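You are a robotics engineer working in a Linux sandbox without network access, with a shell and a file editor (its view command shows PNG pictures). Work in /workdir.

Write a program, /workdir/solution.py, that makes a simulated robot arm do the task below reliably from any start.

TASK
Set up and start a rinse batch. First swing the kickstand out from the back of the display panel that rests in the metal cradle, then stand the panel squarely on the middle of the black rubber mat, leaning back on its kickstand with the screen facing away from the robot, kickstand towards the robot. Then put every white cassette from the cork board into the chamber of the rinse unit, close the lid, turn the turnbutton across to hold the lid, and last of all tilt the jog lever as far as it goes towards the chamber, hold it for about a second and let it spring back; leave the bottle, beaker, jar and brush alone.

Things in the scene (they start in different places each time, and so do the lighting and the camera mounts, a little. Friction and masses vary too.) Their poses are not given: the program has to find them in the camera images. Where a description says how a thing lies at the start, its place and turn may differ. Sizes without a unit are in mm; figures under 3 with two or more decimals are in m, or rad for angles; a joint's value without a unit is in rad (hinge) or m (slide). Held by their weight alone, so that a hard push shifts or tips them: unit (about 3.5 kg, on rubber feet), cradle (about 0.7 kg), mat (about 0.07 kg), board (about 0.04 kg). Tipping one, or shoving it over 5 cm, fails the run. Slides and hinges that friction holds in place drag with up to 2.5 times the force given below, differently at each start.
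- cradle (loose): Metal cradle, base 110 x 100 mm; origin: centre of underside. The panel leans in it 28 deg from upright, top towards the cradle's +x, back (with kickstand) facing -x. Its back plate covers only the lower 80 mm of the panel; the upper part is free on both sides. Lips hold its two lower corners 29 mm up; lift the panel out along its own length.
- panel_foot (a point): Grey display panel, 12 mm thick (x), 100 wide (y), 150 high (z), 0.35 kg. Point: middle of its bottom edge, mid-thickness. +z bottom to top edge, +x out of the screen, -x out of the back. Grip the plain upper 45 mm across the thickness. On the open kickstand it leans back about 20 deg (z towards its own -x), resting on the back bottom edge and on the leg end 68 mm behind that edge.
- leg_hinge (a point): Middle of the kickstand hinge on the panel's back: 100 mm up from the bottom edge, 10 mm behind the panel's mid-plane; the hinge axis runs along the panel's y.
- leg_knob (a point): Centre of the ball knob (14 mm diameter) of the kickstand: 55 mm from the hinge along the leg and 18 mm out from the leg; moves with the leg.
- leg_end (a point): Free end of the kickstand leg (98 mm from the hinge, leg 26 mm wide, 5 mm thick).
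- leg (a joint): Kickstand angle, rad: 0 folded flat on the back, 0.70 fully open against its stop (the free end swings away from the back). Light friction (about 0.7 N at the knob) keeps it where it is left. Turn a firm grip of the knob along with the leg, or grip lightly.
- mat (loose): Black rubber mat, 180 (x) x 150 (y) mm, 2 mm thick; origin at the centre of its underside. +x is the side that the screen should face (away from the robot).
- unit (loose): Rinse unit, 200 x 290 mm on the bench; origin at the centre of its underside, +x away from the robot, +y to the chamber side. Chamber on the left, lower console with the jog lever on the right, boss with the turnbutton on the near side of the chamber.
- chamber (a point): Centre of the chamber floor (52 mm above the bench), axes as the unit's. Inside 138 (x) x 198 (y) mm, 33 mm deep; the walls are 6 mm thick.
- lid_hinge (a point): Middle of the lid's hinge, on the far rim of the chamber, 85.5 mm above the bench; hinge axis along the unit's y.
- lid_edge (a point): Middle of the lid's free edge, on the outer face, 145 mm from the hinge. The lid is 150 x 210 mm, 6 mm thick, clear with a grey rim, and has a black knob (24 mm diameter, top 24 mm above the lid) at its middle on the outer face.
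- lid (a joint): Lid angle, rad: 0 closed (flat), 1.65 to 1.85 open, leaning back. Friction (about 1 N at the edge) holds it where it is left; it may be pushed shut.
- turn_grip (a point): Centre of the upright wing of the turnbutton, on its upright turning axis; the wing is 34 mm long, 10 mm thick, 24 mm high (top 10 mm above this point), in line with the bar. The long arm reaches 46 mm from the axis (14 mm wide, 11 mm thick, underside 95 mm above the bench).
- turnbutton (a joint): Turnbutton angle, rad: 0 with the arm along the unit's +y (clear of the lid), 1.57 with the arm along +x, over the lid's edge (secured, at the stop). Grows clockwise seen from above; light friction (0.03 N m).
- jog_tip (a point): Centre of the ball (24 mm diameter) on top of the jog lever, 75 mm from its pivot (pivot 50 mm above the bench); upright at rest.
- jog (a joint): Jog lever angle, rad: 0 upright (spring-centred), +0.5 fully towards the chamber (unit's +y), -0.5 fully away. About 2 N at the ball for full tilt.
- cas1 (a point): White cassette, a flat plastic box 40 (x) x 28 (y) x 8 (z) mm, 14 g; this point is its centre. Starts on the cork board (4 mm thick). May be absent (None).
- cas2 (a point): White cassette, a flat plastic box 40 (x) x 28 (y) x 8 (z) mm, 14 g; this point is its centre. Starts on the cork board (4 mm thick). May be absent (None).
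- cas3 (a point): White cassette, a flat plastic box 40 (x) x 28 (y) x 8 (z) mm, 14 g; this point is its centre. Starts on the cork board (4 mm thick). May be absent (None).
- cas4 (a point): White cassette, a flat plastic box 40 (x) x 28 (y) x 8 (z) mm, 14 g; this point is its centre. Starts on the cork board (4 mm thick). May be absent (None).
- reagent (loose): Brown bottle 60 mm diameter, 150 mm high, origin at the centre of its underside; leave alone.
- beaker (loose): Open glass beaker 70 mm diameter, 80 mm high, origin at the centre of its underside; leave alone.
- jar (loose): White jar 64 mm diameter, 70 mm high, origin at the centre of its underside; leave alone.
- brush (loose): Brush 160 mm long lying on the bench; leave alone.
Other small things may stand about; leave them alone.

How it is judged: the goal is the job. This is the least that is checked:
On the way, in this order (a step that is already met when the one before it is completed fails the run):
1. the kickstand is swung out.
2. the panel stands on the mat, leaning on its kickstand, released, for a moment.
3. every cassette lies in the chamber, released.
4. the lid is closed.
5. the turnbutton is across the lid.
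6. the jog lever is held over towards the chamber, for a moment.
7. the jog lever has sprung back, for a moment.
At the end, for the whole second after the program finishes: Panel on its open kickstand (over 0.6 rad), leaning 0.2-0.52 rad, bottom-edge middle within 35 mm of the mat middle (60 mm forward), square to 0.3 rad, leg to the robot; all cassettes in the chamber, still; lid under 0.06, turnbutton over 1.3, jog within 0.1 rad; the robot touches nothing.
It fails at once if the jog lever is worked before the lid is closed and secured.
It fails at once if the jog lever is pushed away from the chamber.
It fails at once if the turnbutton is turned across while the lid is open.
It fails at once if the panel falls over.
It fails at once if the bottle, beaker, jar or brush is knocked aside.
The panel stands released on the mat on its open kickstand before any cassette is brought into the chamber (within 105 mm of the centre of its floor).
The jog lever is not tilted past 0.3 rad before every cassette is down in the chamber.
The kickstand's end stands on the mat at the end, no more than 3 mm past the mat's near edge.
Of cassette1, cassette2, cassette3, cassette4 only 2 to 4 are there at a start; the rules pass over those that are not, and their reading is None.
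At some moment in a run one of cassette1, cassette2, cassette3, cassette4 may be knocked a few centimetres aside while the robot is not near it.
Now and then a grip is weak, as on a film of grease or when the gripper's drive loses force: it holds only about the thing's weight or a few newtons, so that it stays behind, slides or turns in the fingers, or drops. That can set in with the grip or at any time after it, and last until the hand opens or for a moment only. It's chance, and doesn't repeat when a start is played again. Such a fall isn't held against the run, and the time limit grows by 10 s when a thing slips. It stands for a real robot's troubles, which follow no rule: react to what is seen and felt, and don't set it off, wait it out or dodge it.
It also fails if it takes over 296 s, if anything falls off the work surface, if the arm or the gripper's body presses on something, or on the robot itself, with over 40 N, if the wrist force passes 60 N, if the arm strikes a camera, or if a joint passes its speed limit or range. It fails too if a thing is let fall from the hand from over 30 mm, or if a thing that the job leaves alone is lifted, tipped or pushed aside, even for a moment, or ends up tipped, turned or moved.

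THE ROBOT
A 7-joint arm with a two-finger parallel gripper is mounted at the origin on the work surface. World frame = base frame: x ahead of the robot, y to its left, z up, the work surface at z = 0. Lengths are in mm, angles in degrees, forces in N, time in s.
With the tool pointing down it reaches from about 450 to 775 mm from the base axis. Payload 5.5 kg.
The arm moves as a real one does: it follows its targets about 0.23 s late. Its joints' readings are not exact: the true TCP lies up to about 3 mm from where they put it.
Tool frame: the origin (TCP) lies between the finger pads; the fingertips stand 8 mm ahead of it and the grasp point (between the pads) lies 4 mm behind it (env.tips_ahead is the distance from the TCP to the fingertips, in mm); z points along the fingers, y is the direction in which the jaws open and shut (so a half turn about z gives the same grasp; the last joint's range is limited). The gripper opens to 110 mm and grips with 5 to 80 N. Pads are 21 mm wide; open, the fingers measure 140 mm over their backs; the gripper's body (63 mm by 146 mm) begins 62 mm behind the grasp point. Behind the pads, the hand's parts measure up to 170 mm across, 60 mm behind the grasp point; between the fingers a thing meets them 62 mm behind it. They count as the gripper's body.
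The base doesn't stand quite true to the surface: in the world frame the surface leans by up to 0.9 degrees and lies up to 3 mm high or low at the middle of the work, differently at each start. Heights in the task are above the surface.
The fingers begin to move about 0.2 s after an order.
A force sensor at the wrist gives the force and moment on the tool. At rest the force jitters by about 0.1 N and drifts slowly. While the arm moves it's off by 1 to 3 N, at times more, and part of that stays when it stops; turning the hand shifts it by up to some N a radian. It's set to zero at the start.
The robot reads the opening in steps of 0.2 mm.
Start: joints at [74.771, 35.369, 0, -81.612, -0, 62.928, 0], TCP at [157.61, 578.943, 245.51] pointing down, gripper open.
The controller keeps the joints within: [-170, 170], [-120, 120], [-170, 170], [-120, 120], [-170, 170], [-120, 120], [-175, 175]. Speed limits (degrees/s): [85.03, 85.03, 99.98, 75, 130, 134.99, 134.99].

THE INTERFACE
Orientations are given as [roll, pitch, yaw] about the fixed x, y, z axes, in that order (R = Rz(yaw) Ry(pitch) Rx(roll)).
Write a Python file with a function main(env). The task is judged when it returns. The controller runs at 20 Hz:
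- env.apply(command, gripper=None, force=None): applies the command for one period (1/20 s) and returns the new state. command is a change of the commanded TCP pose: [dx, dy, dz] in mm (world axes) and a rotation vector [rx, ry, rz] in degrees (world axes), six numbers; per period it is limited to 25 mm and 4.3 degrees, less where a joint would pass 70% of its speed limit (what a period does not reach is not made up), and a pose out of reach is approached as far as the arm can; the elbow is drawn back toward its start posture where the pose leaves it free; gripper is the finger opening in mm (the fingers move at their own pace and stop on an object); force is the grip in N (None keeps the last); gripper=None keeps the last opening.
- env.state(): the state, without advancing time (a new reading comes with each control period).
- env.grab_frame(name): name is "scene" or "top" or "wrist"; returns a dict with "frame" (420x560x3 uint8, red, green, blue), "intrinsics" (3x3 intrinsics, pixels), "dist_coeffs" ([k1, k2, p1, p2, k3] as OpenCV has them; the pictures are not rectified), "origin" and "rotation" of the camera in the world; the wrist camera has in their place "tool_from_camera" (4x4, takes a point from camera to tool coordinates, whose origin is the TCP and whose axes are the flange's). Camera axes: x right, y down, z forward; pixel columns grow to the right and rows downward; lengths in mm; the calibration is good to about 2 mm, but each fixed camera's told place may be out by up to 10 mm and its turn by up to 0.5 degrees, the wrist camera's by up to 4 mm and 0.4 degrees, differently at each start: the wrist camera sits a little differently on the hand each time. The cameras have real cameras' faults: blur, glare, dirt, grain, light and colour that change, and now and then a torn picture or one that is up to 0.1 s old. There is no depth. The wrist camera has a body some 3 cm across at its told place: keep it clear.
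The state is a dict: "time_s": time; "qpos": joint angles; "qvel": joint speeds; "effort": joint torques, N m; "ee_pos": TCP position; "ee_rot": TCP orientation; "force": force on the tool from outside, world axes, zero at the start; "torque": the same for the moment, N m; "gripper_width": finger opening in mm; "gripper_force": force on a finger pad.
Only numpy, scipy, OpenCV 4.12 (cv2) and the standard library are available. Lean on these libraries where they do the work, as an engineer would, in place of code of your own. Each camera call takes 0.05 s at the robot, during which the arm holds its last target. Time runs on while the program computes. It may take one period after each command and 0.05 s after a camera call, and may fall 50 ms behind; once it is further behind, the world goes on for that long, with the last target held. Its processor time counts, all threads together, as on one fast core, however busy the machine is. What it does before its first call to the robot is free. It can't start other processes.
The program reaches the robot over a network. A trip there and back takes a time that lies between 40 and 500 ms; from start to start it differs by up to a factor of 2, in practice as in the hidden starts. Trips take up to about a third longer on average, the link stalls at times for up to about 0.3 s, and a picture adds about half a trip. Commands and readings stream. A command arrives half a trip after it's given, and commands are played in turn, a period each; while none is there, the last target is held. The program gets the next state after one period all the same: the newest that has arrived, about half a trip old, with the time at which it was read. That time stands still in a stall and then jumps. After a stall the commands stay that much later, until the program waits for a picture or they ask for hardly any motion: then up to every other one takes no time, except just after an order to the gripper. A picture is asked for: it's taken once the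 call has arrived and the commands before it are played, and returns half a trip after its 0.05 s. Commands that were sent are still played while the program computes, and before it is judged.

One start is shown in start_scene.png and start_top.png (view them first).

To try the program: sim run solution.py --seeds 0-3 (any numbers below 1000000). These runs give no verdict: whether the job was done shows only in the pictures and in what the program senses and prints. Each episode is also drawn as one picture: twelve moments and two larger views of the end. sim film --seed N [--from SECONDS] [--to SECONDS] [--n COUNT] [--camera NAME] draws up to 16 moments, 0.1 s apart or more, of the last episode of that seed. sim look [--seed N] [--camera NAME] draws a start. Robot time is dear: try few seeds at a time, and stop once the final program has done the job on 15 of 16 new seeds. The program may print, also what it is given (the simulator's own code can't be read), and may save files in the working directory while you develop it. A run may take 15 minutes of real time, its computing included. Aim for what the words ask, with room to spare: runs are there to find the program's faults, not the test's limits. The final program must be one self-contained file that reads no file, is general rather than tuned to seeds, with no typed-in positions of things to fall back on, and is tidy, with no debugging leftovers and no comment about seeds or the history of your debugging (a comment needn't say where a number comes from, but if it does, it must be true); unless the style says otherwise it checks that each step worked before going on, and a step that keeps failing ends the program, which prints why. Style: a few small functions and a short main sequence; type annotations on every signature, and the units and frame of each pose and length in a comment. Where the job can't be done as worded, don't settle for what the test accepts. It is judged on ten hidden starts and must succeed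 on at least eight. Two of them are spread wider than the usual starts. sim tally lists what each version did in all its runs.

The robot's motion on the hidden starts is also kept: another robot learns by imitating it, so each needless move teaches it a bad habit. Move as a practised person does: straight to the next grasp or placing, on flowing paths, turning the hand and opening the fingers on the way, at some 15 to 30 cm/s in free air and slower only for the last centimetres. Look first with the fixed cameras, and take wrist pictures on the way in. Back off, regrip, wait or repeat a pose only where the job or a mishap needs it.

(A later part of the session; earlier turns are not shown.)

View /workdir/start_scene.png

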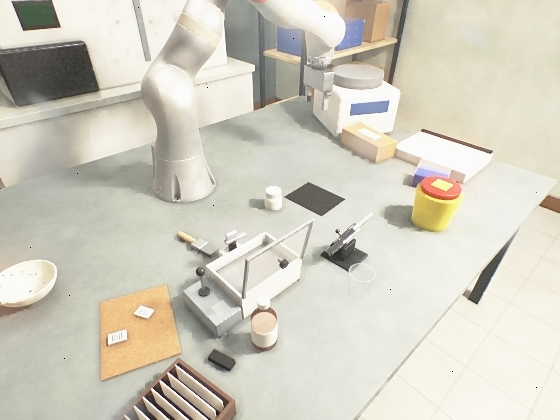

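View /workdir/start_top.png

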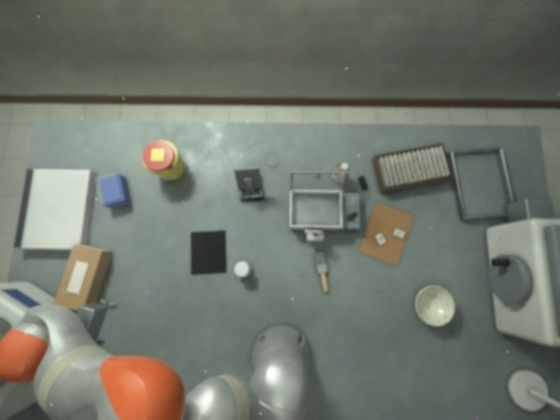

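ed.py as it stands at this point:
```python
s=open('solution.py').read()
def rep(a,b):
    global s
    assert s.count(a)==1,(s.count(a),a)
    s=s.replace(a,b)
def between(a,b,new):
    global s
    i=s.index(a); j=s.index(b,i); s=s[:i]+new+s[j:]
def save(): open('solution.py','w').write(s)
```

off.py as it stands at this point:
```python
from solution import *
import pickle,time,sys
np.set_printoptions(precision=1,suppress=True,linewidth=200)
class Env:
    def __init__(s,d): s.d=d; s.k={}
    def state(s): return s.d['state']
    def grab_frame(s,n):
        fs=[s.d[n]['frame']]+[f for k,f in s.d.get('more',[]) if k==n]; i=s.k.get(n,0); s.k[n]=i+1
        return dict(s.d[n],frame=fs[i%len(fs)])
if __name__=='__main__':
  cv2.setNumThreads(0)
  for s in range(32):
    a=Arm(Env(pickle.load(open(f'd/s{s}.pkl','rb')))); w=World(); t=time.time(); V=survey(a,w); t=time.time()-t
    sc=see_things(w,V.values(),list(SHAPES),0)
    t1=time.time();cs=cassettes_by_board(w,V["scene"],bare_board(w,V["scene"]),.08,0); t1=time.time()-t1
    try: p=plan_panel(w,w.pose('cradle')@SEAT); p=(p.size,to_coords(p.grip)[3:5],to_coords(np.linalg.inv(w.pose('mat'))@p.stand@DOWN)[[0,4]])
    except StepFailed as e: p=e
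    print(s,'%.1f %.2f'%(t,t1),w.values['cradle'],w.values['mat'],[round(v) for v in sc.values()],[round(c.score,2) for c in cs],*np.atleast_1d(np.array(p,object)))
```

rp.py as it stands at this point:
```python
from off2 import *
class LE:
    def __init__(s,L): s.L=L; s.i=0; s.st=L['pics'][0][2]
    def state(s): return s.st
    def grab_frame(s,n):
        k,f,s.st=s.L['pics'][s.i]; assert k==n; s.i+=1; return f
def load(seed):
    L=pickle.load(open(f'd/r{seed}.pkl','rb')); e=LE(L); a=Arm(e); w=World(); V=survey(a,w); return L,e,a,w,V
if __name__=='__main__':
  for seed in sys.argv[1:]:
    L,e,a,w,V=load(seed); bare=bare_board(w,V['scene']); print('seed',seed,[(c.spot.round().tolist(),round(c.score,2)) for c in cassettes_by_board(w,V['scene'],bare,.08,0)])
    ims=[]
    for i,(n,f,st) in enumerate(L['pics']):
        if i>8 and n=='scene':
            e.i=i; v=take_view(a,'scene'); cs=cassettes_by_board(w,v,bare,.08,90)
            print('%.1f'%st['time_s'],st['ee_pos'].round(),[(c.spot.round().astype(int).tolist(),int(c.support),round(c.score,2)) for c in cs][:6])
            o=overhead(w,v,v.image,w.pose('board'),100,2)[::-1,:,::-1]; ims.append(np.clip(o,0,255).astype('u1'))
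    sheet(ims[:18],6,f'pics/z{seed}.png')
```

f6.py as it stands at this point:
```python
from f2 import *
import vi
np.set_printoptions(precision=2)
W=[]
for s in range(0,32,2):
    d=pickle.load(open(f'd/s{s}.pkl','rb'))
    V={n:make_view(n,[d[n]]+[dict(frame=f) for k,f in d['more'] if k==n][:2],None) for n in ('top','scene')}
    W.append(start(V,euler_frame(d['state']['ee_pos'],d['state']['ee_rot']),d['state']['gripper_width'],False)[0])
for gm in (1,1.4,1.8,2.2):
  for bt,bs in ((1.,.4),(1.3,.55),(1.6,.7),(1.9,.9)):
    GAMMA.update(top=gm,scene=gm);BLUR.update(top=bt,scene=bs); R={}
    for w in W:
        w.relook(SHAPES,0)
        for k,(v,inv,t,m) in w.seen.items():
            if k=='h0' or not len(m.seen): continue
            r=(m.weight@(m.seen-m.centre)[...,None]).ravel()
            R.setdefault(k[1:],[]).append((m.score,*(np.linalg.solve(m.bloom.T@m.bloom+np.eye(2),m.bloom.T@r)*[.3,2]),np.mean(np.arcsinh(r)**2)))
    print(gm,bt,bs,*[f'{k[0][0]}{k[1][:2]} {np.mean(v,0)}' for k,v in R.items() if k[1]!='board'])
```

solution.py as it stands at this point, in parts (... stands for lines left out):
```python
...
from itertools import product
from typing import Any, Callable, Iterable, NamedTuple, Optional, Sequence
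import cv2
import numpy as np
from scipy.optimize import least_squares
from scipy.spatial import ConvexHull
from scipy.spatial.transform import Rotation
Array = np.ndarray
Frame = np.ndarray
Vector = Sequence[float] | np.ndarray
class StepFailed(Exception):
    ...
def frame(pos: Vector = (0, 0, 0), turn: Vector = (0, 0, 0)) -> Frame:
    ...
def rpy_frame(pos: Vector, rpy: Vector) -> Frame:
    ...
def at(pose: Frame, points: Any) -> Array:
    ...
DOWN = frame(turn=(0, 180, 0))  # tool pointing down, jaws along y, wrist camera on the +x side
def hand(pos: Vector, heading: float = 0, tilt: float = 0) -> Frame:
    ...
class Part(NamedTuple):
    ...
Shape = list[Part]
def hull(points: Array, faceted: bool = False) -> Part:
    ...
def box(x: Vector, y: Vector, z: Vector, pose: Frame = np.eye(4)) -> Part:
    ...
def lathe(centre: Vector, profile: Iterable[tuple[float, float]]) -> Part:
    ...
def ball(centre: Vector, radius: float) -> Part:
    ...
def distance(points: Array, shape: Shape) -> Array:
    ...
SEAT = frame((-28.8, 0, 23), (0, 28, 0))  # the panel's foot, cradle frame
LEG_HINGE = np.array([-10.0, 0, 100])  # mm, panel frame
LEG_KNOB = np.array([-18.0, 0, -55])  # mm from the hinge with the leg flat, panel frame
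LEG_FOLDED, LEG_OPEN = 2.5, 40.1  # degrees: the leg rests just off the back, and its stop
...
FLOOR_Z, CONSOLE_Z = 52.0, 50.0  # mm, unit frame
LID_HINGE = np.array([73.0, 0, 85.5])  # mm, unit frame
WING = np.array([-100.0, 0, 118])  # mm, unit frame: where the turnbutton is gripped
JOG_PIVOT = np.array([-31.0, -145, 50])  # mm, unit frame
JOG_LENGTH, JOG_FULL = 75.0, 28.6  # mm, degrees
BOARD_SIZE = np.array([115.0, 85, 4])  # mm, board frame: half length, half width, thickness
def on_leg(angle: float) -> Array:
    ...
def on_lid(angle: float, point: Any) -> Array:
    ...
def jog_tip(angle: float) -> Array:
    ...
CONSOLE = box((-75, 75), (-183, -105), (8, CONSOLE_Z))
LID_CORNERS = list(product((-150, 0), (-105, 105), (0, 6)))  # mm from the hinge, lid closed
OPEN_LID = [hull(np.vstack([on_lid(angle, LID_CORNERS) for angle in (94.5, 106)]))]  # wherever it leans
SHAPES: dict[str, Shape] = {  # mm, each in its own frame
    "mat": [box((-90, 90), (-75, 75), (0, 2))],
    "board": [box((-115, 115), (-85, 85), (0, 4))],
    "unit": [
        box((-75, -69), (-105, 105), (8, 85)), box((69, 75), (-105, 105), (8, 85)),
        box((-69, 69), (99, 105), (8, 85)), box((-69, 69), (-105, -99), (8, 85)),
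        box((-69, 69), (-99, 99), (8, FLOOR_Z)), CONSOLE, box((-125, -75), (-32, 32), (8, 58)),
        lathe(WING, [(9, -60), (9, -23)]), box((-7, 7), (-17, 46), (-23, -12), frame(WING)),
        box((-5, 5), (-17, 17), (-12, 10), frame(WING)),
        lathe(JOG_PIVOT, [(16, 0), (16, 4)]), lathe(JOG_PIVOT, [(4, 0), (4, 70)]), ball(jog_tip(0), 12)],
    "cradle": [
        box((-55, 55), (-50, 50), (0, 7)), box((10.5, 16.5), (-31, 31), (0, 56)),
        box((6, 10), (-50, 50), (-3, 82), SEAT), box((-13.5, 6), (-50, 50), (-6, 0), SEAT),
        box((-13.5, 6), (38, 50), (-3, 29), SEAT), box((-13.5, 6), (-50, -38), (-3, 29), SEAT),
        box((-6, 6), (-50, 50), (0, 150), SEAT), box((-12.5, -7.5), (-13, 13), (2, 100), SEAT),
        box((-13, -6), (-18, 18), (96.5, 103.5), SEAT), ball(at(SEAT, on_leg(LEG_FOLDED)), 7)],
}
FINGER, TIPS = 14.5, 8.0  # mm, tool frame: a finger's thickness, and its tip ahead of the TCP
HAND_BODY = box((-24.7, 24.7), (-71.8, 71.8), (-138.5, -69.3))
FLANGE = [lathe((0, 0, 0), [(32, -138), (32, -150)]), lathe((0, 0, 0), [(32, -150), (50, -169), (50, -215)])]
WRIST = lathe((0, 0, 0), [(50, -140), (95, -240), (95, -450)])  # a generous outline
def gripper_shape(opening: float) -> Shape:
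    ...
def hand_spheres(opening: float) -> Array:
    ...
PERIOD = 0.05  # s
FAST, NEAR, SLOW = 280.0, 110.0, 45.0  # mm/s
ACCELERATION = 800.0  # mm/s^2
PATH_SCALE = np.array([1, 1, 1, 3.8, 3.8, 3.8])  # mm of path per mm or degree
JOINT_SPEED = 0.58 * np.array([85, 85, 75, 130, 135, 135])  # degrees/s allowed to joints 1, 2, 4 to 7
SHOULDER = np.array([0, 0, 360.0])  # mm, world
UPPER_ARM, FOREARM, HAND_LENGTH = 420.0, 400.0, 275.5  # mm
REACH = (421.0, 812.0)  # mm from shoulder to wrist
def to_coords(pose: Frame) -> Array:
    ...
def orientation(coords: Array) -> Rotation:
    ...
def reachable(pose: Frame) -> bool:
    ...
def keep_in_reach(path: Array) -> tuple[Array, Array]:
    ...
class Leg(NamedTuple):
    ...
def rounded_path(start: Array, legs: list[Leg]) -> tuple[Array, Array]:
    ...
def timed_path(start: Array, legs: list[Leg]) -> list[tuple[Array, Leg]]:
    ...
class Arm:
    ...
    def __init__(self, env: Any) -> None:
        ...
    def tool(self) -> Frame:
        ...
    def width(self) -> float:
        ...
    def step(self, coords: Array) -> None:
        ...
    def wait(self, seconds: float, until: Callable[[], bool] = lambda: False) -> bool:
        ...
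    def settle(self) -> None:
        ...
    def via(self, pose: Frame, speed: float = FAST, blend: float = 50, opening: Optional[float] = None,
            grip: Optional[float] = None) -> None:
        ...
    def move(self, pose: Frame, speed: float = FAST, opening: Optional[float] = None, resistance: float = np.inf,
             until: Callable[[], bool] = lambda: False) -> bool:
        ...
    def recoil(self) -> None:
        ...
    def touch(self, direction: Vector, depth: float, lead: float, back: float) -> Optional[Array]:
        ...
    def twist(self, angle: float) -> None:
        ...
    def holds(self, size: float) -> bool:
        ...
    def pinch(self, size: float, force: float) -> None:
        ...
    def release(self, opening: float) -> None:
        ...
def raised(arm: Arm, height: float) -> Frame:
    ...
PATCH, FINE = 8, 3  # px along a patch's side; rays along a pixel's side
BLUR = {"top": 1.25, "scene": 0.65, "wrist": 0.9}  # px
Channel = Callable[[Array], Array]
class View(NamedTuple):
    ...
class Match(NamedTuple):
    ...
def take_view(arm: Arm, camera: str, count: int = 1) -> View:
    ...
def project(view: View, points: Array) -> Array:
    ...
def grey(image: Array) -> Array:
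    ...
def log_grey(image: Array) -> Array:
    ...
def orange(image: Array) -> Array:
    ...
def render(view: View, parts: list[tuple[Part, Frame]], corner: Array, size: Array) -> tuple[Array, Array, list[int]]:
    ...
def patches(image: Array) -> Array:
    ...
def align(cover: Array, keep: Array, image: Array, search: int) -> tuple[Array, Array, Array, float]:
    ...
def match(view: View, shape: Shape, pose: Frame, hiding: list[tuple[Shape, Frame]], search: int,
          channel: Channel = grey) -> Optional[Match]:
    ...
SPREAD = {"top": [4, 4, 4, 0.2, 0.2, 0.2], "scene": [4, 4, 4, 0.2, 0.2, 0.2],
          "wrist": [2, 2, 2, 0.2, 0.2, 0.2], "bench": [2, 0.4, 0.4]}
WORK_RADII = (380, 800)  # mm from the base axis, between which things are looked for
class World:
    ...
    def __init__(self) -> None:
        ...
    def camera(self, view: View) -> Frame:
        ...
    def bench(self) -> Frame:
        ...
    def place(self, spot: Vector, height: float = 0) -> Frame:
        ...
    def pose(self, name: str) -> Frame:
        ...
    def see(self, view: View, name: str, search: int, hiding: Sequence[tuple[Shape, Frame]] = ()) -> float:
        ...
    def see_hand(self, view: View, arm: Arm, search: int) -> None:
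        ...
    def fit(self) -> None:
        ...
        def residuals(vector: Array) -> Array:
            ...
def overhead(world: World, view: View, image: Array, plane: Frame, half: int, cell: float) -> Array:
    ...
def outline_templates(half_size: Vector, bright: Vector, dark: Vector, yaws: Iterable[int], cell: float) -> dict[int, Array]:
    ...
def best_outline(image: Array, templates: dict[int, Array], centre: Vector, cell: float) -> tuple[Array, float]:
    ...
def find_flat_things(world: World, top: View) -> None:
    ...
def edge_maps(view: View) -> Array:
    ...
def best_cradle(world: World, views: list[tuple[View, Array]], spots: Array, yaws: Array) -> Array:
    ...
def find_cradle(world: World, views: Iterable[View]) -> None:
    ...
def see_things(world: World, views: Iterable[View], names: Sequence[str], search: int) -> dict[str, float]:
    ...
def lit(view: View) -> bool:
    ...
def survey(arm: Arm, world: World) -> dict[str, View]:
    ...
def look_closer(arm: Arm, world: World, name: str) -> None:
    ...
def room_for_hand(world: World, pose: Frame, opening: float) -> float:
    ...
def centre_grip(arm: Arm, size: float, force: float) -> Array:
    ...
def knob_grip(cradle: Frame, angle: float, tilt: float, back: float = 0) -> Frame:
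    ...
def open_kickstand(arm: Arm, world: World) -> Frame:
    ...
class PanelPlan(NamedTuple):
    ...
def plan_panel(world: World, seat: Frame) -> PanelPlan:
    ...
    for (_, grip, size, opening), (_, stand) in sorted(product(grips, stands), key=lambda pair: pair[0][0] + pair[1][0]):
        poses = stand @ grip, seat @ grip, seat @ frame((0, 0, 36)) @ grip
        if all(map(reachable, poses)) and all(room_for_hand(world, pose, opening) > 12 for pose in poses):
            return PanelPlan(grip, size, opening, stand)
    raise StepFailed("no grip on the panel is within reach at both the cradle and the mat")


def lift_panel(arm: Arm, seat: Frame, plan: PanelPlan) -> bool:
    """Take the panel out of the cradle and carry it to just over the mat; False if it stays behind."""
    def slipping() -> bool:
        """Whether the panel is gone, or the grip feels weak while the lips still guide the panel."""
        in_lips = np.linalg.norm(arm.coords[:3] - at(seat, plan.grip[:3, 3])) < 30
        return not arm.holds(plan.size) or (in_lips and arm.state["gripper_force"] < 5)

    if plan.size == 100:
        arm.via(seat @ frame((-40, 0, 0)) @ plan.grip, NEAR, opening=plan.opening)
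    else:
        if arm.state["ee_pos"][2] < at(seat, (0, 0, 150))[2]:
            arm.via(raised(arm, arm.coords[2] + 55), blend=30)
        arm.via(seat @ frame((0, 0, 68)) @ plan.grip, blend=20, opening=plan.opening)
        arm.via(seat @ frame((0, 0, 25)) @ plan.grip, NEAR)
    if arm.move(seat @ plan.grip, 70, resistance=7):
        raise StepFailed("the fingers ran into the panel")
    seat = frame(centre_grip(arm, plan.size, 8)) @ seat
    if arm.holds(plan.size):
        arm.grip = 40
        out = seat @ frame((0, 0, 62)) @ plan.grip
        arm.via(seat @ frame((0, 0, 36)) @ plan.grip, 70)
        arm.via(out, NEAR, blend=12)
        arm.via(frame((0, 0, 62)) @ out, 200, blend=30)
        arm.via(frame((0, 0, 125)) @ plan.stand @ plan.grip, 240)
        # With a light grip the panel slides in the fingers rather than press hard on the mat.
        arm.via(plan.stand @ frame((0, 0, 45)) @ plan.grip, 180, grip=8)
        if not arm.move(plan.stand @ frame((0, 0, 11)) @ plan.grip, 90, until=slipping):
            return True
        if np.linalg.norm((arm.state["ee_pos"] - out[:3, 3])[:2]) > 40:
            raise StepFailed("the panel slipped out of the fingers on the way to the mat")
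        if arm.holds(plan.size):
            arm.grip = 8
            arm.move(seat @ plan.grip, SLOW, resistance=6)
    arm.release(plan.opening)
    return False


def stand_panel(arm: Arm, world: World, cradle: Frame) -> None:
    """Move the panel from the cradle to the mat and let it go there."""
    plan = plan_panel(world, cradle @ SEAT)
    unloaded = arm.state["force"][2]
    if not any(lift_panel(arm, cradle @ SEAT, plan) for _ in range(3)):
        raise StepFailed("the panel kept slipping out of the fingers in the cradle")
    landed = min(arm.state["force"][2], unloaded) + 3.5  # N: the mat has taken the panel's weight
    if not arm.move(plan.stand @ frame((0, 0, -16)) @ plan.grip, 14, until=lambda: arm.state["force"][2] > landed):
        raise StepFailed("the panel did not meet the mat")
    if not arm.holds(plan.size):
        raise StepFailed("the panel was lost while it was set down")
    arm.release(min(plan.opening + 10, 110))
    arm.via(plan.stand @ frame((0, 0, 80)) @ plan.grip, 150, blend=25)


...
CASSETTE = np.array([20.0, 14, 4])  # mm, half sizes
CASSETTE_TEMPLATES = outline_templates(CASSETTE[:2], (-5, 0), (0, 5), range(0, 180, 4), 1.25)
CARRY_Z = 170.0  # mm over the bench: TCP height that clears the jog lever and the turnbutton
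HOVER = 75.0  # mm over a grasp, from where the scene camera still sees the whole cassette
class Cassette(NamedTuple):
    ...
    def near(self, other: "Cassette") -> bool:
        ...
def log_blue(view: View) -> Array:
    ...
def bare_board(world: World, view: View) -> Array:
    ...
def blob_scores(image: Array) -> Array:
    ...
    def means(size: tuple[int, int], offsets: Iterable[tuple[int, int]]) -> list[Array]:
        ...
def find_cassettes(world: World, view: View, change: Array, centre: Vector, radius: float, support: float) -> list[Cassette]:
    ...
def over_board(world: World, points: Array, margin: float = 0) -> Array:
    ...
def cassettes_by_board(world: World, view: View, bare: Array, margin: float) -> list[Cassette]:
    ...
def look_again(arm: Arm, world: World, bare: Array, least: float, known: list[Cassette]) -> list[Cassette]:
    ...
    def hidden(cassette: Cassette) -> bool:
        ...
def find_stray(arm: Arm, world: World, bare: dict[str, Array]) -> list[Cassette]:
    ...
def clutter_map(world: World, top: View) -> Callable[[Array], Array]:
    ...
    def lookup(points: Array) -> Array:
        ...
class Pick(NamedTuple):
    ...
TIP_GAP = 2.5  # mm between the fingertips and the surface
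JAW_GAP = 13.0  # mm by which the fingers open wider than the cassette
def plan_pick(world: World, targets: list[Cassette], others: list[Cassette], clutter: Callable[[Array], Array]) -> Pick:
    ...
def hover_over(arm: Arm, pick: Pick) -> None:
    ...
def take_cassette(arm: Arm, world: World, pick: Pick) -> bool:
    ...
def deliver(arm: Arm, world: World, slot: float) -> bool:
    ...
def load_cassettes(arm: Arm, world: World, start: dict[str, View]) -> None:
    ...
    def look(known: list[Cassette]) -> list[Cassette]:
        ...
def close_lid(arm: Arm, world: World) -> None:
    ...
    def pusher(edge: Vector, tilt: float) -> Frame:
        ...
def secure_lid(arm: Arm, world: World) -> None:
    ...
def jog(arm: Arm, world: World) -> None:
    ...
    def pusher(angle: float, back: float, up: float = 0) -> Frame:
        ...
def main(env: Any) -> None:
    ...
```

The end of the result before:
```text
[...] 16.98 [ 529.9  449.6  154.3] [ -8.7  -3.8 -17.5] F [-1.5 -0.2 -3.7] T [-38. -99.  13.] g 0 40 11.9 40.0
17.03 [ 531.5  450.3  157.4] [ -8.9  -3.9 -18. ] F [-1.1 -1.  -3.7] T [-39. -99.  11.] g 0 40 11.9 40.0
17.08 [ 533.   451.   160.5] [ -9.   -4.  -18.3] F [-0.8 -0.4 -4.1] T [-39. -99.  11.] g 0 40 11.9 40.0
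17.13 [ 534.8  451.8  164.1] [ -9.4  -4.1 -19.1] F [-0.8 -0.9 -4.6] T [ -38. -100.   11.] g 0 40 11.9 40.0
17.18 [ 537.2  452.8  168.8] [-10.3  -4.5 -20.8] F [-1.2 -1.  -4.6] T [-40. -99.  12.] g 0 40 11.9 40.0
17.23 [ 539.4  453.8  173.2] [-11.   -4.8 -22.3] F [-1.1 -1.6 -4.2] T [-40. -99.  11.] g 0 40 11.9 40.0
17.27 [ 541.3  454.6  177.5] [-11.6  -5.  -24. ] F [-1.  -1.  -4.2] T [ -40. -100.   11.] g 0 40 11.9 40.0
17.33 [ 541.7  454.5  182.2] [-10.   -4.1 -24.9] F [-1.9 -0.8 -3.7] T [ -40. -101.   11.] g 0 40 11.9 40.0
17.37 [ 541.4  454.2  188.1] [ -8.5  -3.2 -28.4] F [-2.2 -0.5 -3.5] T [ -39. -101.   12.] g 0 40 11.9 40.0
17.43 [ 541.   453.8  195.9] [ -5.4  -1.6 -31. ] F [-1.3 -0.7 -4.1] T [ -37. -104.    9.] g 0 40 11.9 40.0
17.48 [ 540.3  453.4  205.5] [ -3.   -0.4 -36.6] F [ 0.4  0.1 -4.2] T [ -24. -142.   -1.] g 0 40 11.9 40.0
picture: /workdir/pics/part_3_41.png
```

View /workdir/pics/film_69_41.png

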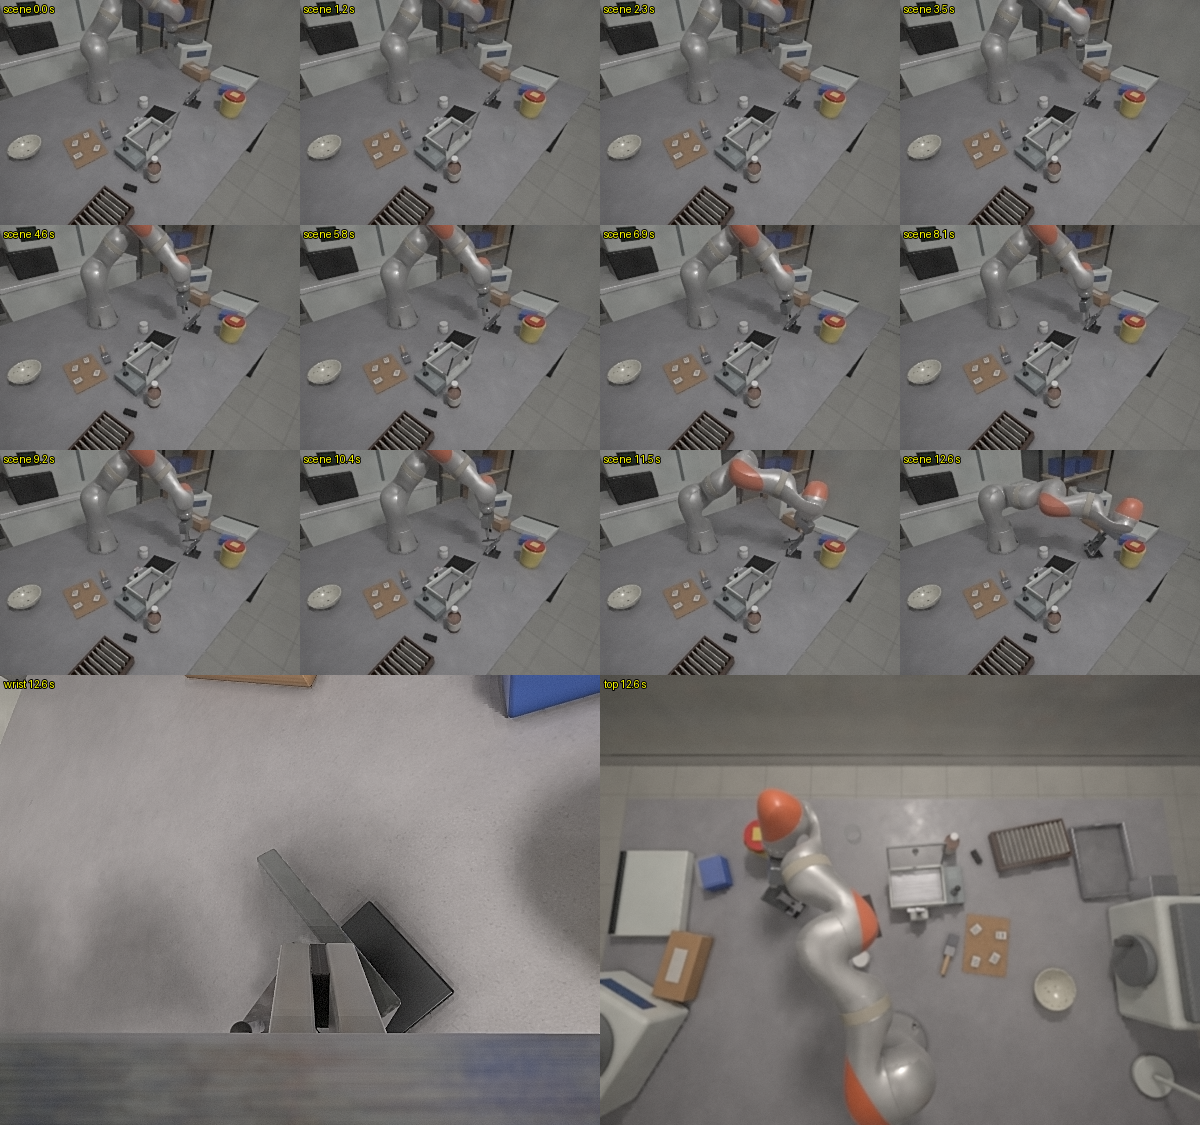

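```bash
cd /workdir && cat > pc.py <<'E'
from solution import *
import pickle,glob,sys
np.set_printoptions(precision=1,suppress=True,linewidth=200)
for p in ([f'd/r{s}.pkl' for s in sys.argv[1:]] or sorted(glob.glob('d/r*.pkl'))):
    L=pickle.load(open(p,'rb')); cg=[(a,b) for n,a,b in L['marks'] if n=='centre_grip']
    if len(cg)<2: continue
    a,b=cg[1]; S=[s for c,g,f,s in L['steps'] if a<=s['time_s']<=b]; s=S[-1]; R=rpy_frame(s['ee_pos'],s['ee_rot'])[:3,:3]
    first=next((x['gripper_width'] for x in S if x['gripper_force']>1.5),0)
    print(p,'F tool',R.T@(s['force']-S[len(S)//2]['force']),'w',round(s['gripper_width'],1),'first',round(first,1),'yaxis',R[:,1], 'wrist',L['pics'][6][1]['frame'].mean().round())
E
python3 pc.py
```

```text
d/r1.pkl F tool [ -0.1  12.6 -13.6] w 12.5 first 16.4 yaxis [-0.8 -0.4  0.5] wrist 0.0
d/r10.pkl F tool [ 4.   0.8 -2.5] w 99.9 first 99.9 yaxis [-0.2  1.   0. ] wrist 104.0
d/r12.pkl F tool [ 4.9 -0.1 -2.4] w 100.1 first 102.1 yaxis [-0.5  0.9 -0. ] wrist 0.0
d/r13.pkl F tool [-4.4  8.4 -7.7] w 12.5 first 12.8 yaxis [-0.8  0.3  0.5] wrist 90.0
d/r18.pkl F tool [-0.3  5.7 -5.1] w 12.3 first 12.3 yaxis [-0.8 -0.3  0.5] wrist 2.0
d/r2.pkl F tool [ 3.5  8.9 -9.8] w 12.3 first 19.0 yaxis [-0.8  0.4  0.5] wrist 90.0
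d/r22.pkl F tool [ 0.1  4.4 -4.3] w 12.3 first 12.3 yaxis [-0.9 -0.   0.5] wrist 0.0
d/r24.pkl F tool [ 0.6 10.  -9. ] w 12.5 first 13.0 yaxis [-0.9  0.1  0.5] wrist 164.0
d/r27.pkl F tool [-0.7  8.1 -7.1] w 12.3 first 14.3 yaxis [-0.8  0.2  0.5] wrist 117.0
d/r28.pkl F tool [ 3.  -0.2 -1.5] w 99.9 first 99.9 yaxis [-0.6  0.8 -0. ] wrist 67.0
d/r3.pkl F tool [ 3.  -0.5 -2.2] w 100.1 first 100.1 yaxis [-0.  1.  0.] wrist 30.0
d/r40.pkl F tool [ -3.5  11.3 -10.4] w 12.5 first 13.7 yaxis [-0.8 -0.4  0.5] wrist 86.0
d/r42.pkl F tool [  0.9  14.3 -14.8] w 12.5 first 15.2 yaxis [-0.9  0.1  0.5] wrist 120.0
d/r5.pkl F tool [ 0.3  5.7 -5.5] w 12.8 first 13.4 yaxis [-0.9  0.2  0.5] wrist 0.0
d/r6.pkl F tool [ 0.2  4.5 -4.6] w 12.5 first 13.2 yaxis [-0.9  0.   0.5] wrist 100.0
d/r7.pkl F tool [  4.1  13.5 -12.1] w 12.3 first 16.4 yaxis [-0.7 -0.6  0.5] wrist 47.0
```

```bash
cd /workdir && cat > e3.py <<'E'
from ed import *
between('def lift_panel','    landed = min(','''def reach_for_panel(arm: Arm, seat: Frame, plan: PanelPlan) -> None:
    """Bring the open fingers to the grip on the panel, which lies at `seat`."""
    grasp = seat @ plan.grip
    if np.linalg.norm(arm.coords[:3] - grasp[:3, 3]) > 30:  # not astride it yet
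        if plan.size == 100:
            arm.via(seat @ frame((-40, 0, 0)) @ plan.grip, NEAR, opening=plan.opening)
        else:  # over the top edge with the hand half upright, which keeps the leading finger high
            over = frame((0, 0, 46)) @ seat @ frame((0, 0, 150), (0, -14, 0)) @ frame(-plan.grip[:3, 3]) @ plan.grip
            arm.via(raised(arm, over[2, 3] - 12), blend=45)
            arm.via(over, blend=15, opening=plan.opening)
            arm.via(seat @ frame((0, 0, 22)) @ plan.grip, NEAR, blend=12)
    if arm.move(grasp, 70, resistance=7):
        raise StepFailed("the fingers ran into the panel")


def lift_panel(arm: Arm, seat: Frame, plan: PanelPlan) -> bool:
    """Take the panel out of the cradle and carry it to just over the mat; False if it stays behind."""
    def firm() -> bool:
        return arm.holds(plan.size) and arm.state["gripper_force"] > 30

    def slipping() -> bool:
        """Whether the panel is gone, or the grip gives while the panel can still be put back."""
        in_lips = np.linalg.norm(arm.coords[:3] - at(seat, plan.grip[:3, 3])) < 29
        return not (firm() if in_lips else arm.holds(plan.size))

    reach_for_panel(arm, seat, plan)
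    seat = frame(centre_grip(arm, plan.size, 8)) @ seat
    arm.grip = 40
    if arm.wait(1.0, firm):
        out = seat @ frame((0, 0, 62)) @ plan.grip
        arm.via(seat @ frame((0, 0, 36)) @ plan.grip, 70)
        arm.via(out, NEAR, blend=12)
        arm.via(frame((0, 0, 62)) @ out, 200, blend=30)
        arm.via(frame((0, 0, 125)) @ plan.stand @ plan.grip, 240)
        # With a light grip the panel slides in the fingers rather than press hard on the mat.
        arm.via(plan.stand @ frame((0, 0, 45)) @ plan.grip, 180, grip=8)
        if not arm.move(plan.stand @ frame((0, 0, 11)) @ plan.grip, 90, until=slipping):
            return True
        if np.linalg.norm((arm.state["ee_pos"] - out[:3, 3])[:2]) > 40:
            raise StepFailed("the panel slipped out of the fingers on the way to the mat")
        if arm.holds(plan.size):
            arm.grip = 8
            arm.move(seat @ plan.grip, SLOW, resistance=8)
    arm.release(plan.opening)
    return False


def stand_panel(arm: Arm, world: World, cradle: Frame) -> None:
    """Move the panel from the cradle to the mat and let it go there."""
    seat = cradle @ SEAT @ frame((-1.5, 0, 0))  # erring backwards, where the panel can give way
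    plan = plan_panel(world, seat)
    unloaded = arm.state["force"][2]
    if not any(lift_panel(arm, seat, plan) for _ in range(4)):
        raise StepFailed("the panel kept slipping out of the fingers in the cradle")
''')
save()
E
python3 e3.py; cat > cl.py <<'E'
from off import *
import solution as S
cv2.setNumThreads(0)
class Fake(Arm):
    def __init__(s,pose):
        s.coords=to_coords(pose); s.opening=44; s.grip=6; s.legs=[]; s.state=dict(force=np.zeros(3),ee_pos=pose[:3,3]); s.log=[]
    def step(s,c): s.coords=c; s.log.append((c,s.opening))
def gap(log,shape,T):
    best=1e9
    for c,o in log:
        P=frame(c[:3],orientation(c).as_rotvec(degrees=True))
        pts=np.array([(x,sg*y,z) for x in(-10.5,0,10.5) for sg in(-1,1) for y in (o/2,o/2+14.5) for z in (8,0,-10,-25,-45,-62)]+list(product((-32,0,32),np.linspace(-80,80,9),[-64])))
        best=min(best,distance(at(np.linalg.inv(T)@P,pts),shape).min())
    return best
panel=[box((-6,6),(-50,50),(0,150))]
rng=np.random.default_rng(0)
import os
if not os.path.exists('d/worlds.pkl'):
    W=[]
    for s in range(32):
        a=Arm(Env(pickle.load(open(f'd/s{s}.pkl','rb')))); w=World(); survey(a,w); W.append(w.values)
    from rp import load
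    for s in (40,41,42): W.append(load(s)[3].values)
    pickle.dump(W,open('d/worlds.pkl','wb'))
for i,v in enumerate(pickle.load(open('d/worlds.pkl','rb'))):
    w=World(); w.values=v; cr=w.pose('cradle'); seat=cr@SEAT; p=plan_panel(w,seat)
    tilt=next((t for t in (-15,-10,-5,0,5) if all(reachable(knob_grip(cr,a,t,b)) for a in (2.5,40) for b in (0,35))),10)
    a=Fake(knob_grip(cr,42,tilt)); reach_for_panel(a,seat,p)
    print(i,v['cradle'],p.size,to_coords(p.grip)[3:5],'gap %.1f t %.1f'%(gap(a.log,panel,seat),len(a.log)*.05))
E
OMP_NUM_THREADS=1 python3 cl.py
```

```text
0 [515.8 351.9  21.5] 12 [ 0. -0.] gap 12.8 t 2.9
1 [519.9 251.6  28.7] 12 [ 0. -0.] gap 13.1 t 2.9
2 [556.5 171.4 -24.9] 12 [-20.  -0.] gap 12.4 t 3.0
3 [687.4 128.3   1.4] 100 [  0. -14.] gap 5.0 t 1.8
4 [507.4 207.7  22.2] 12 [ 0. -0.] gap 12.2 t 2.9
5 [474.9 287.1 -12.1] 12 [ 0. -0.] gap 12.4 t 3.1
6 [462.2 304.9  -1.4] 12 [ 0. -0.] gap 12.5 t 3.1
7 [557.6 283.7  42.5] 12 [-20.  -0.] gap 12.1 t 2.9
8 [393.4 310.   24.2] 12 [ 0. -0.] gap 13.0 t 2.8
9 [401.1 274.9  -2.6] 12 [ 0. -0.] gap 12.4 t 2.9
10 [661.9 211.3  13.2] 100 [  0. -14.] gap 5.0 t 1.8
11 [372.6 382.3 -13.7] 12 [ 0. -0.] gap 12.9 t 3.2
12 [553.  346.8  28.1] 100 [ 0. -4.] gap 5.0 t 2.1
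13 [676.3 169.5 -16.9] 12 [20. -0.] gap 11.8 t 3.0
14 [525.9 476.    5. ] 12 [20. -0.] gap 12.5 t 3.1
15 [413.7 473.   12.1] 12 [ 0. -0.] gap 12.3 t 3.0
16 [671.1 148.4  -7.7] 12 [30. -0.] gap 11.4 t 3.1
17 [411.5 302.   -5.5] 12 [ 0. -0.] gap 13.1 t 3.1
18 [466.1 367.4  21.1] 12 [ 0. -0.] gap 12.8 t 2.9
19 [451.2 481.6   4.5] 12 [ 0. -0.] gap 12.4 t 3.0
20 [463.9 321.2   7.2] 12 [ 0. -0.] gap 12.3 t 3.0
21 [398.8 416.8  18.4] 12 [ 0. -0.] gap 12.8 t 3.0
22 [419.7 372.4   2.5] 12 [ 0. -0.] gap 12.6 t 3.1
23 [506.6 283.4   9.7] 12 [ 0. -0.] gap 12.9 t 3.0
24 [537.9 318.2  -6.1] 12 [ 0. -0.] gap 12.9 t 3.0
25 [505.9 302.   36.6] 12 [ 0. -0.] gap 13.2 t 2.9
26 [452.4 402.2  -1.6] 12 [ 0. -0.] gap 12.2 t 3.1
27 [630.2 228.2 -14.2] 12 [10. -0.] gap 12.2 t 3.0
28 [644.9 220.   35. ] 100 [  0. -10.] gap 5.0 t 1.9
29 [462.1 167.1  19.4] 12 [ 0. -0.] gap 13.1 t 2.8
30 [507.9 303.7  -5. ] 12 [ 0. -0.] gap 12.9 t 3.1
31 [536.1 277.2  31.8] 12 [ 0. -0.] gap 13.4 t 2.9
32 [489.6 429.9  24.4] 12 [10. -0.] gap 12.5 t 3.0
33 [540.  409.7  17.7] 12 [30. -0.] gap 11.4 t 3.1
34 [582.1 179.4  -8. ] 12 [ 0. -0.] gap 12.4 t 3.0
```

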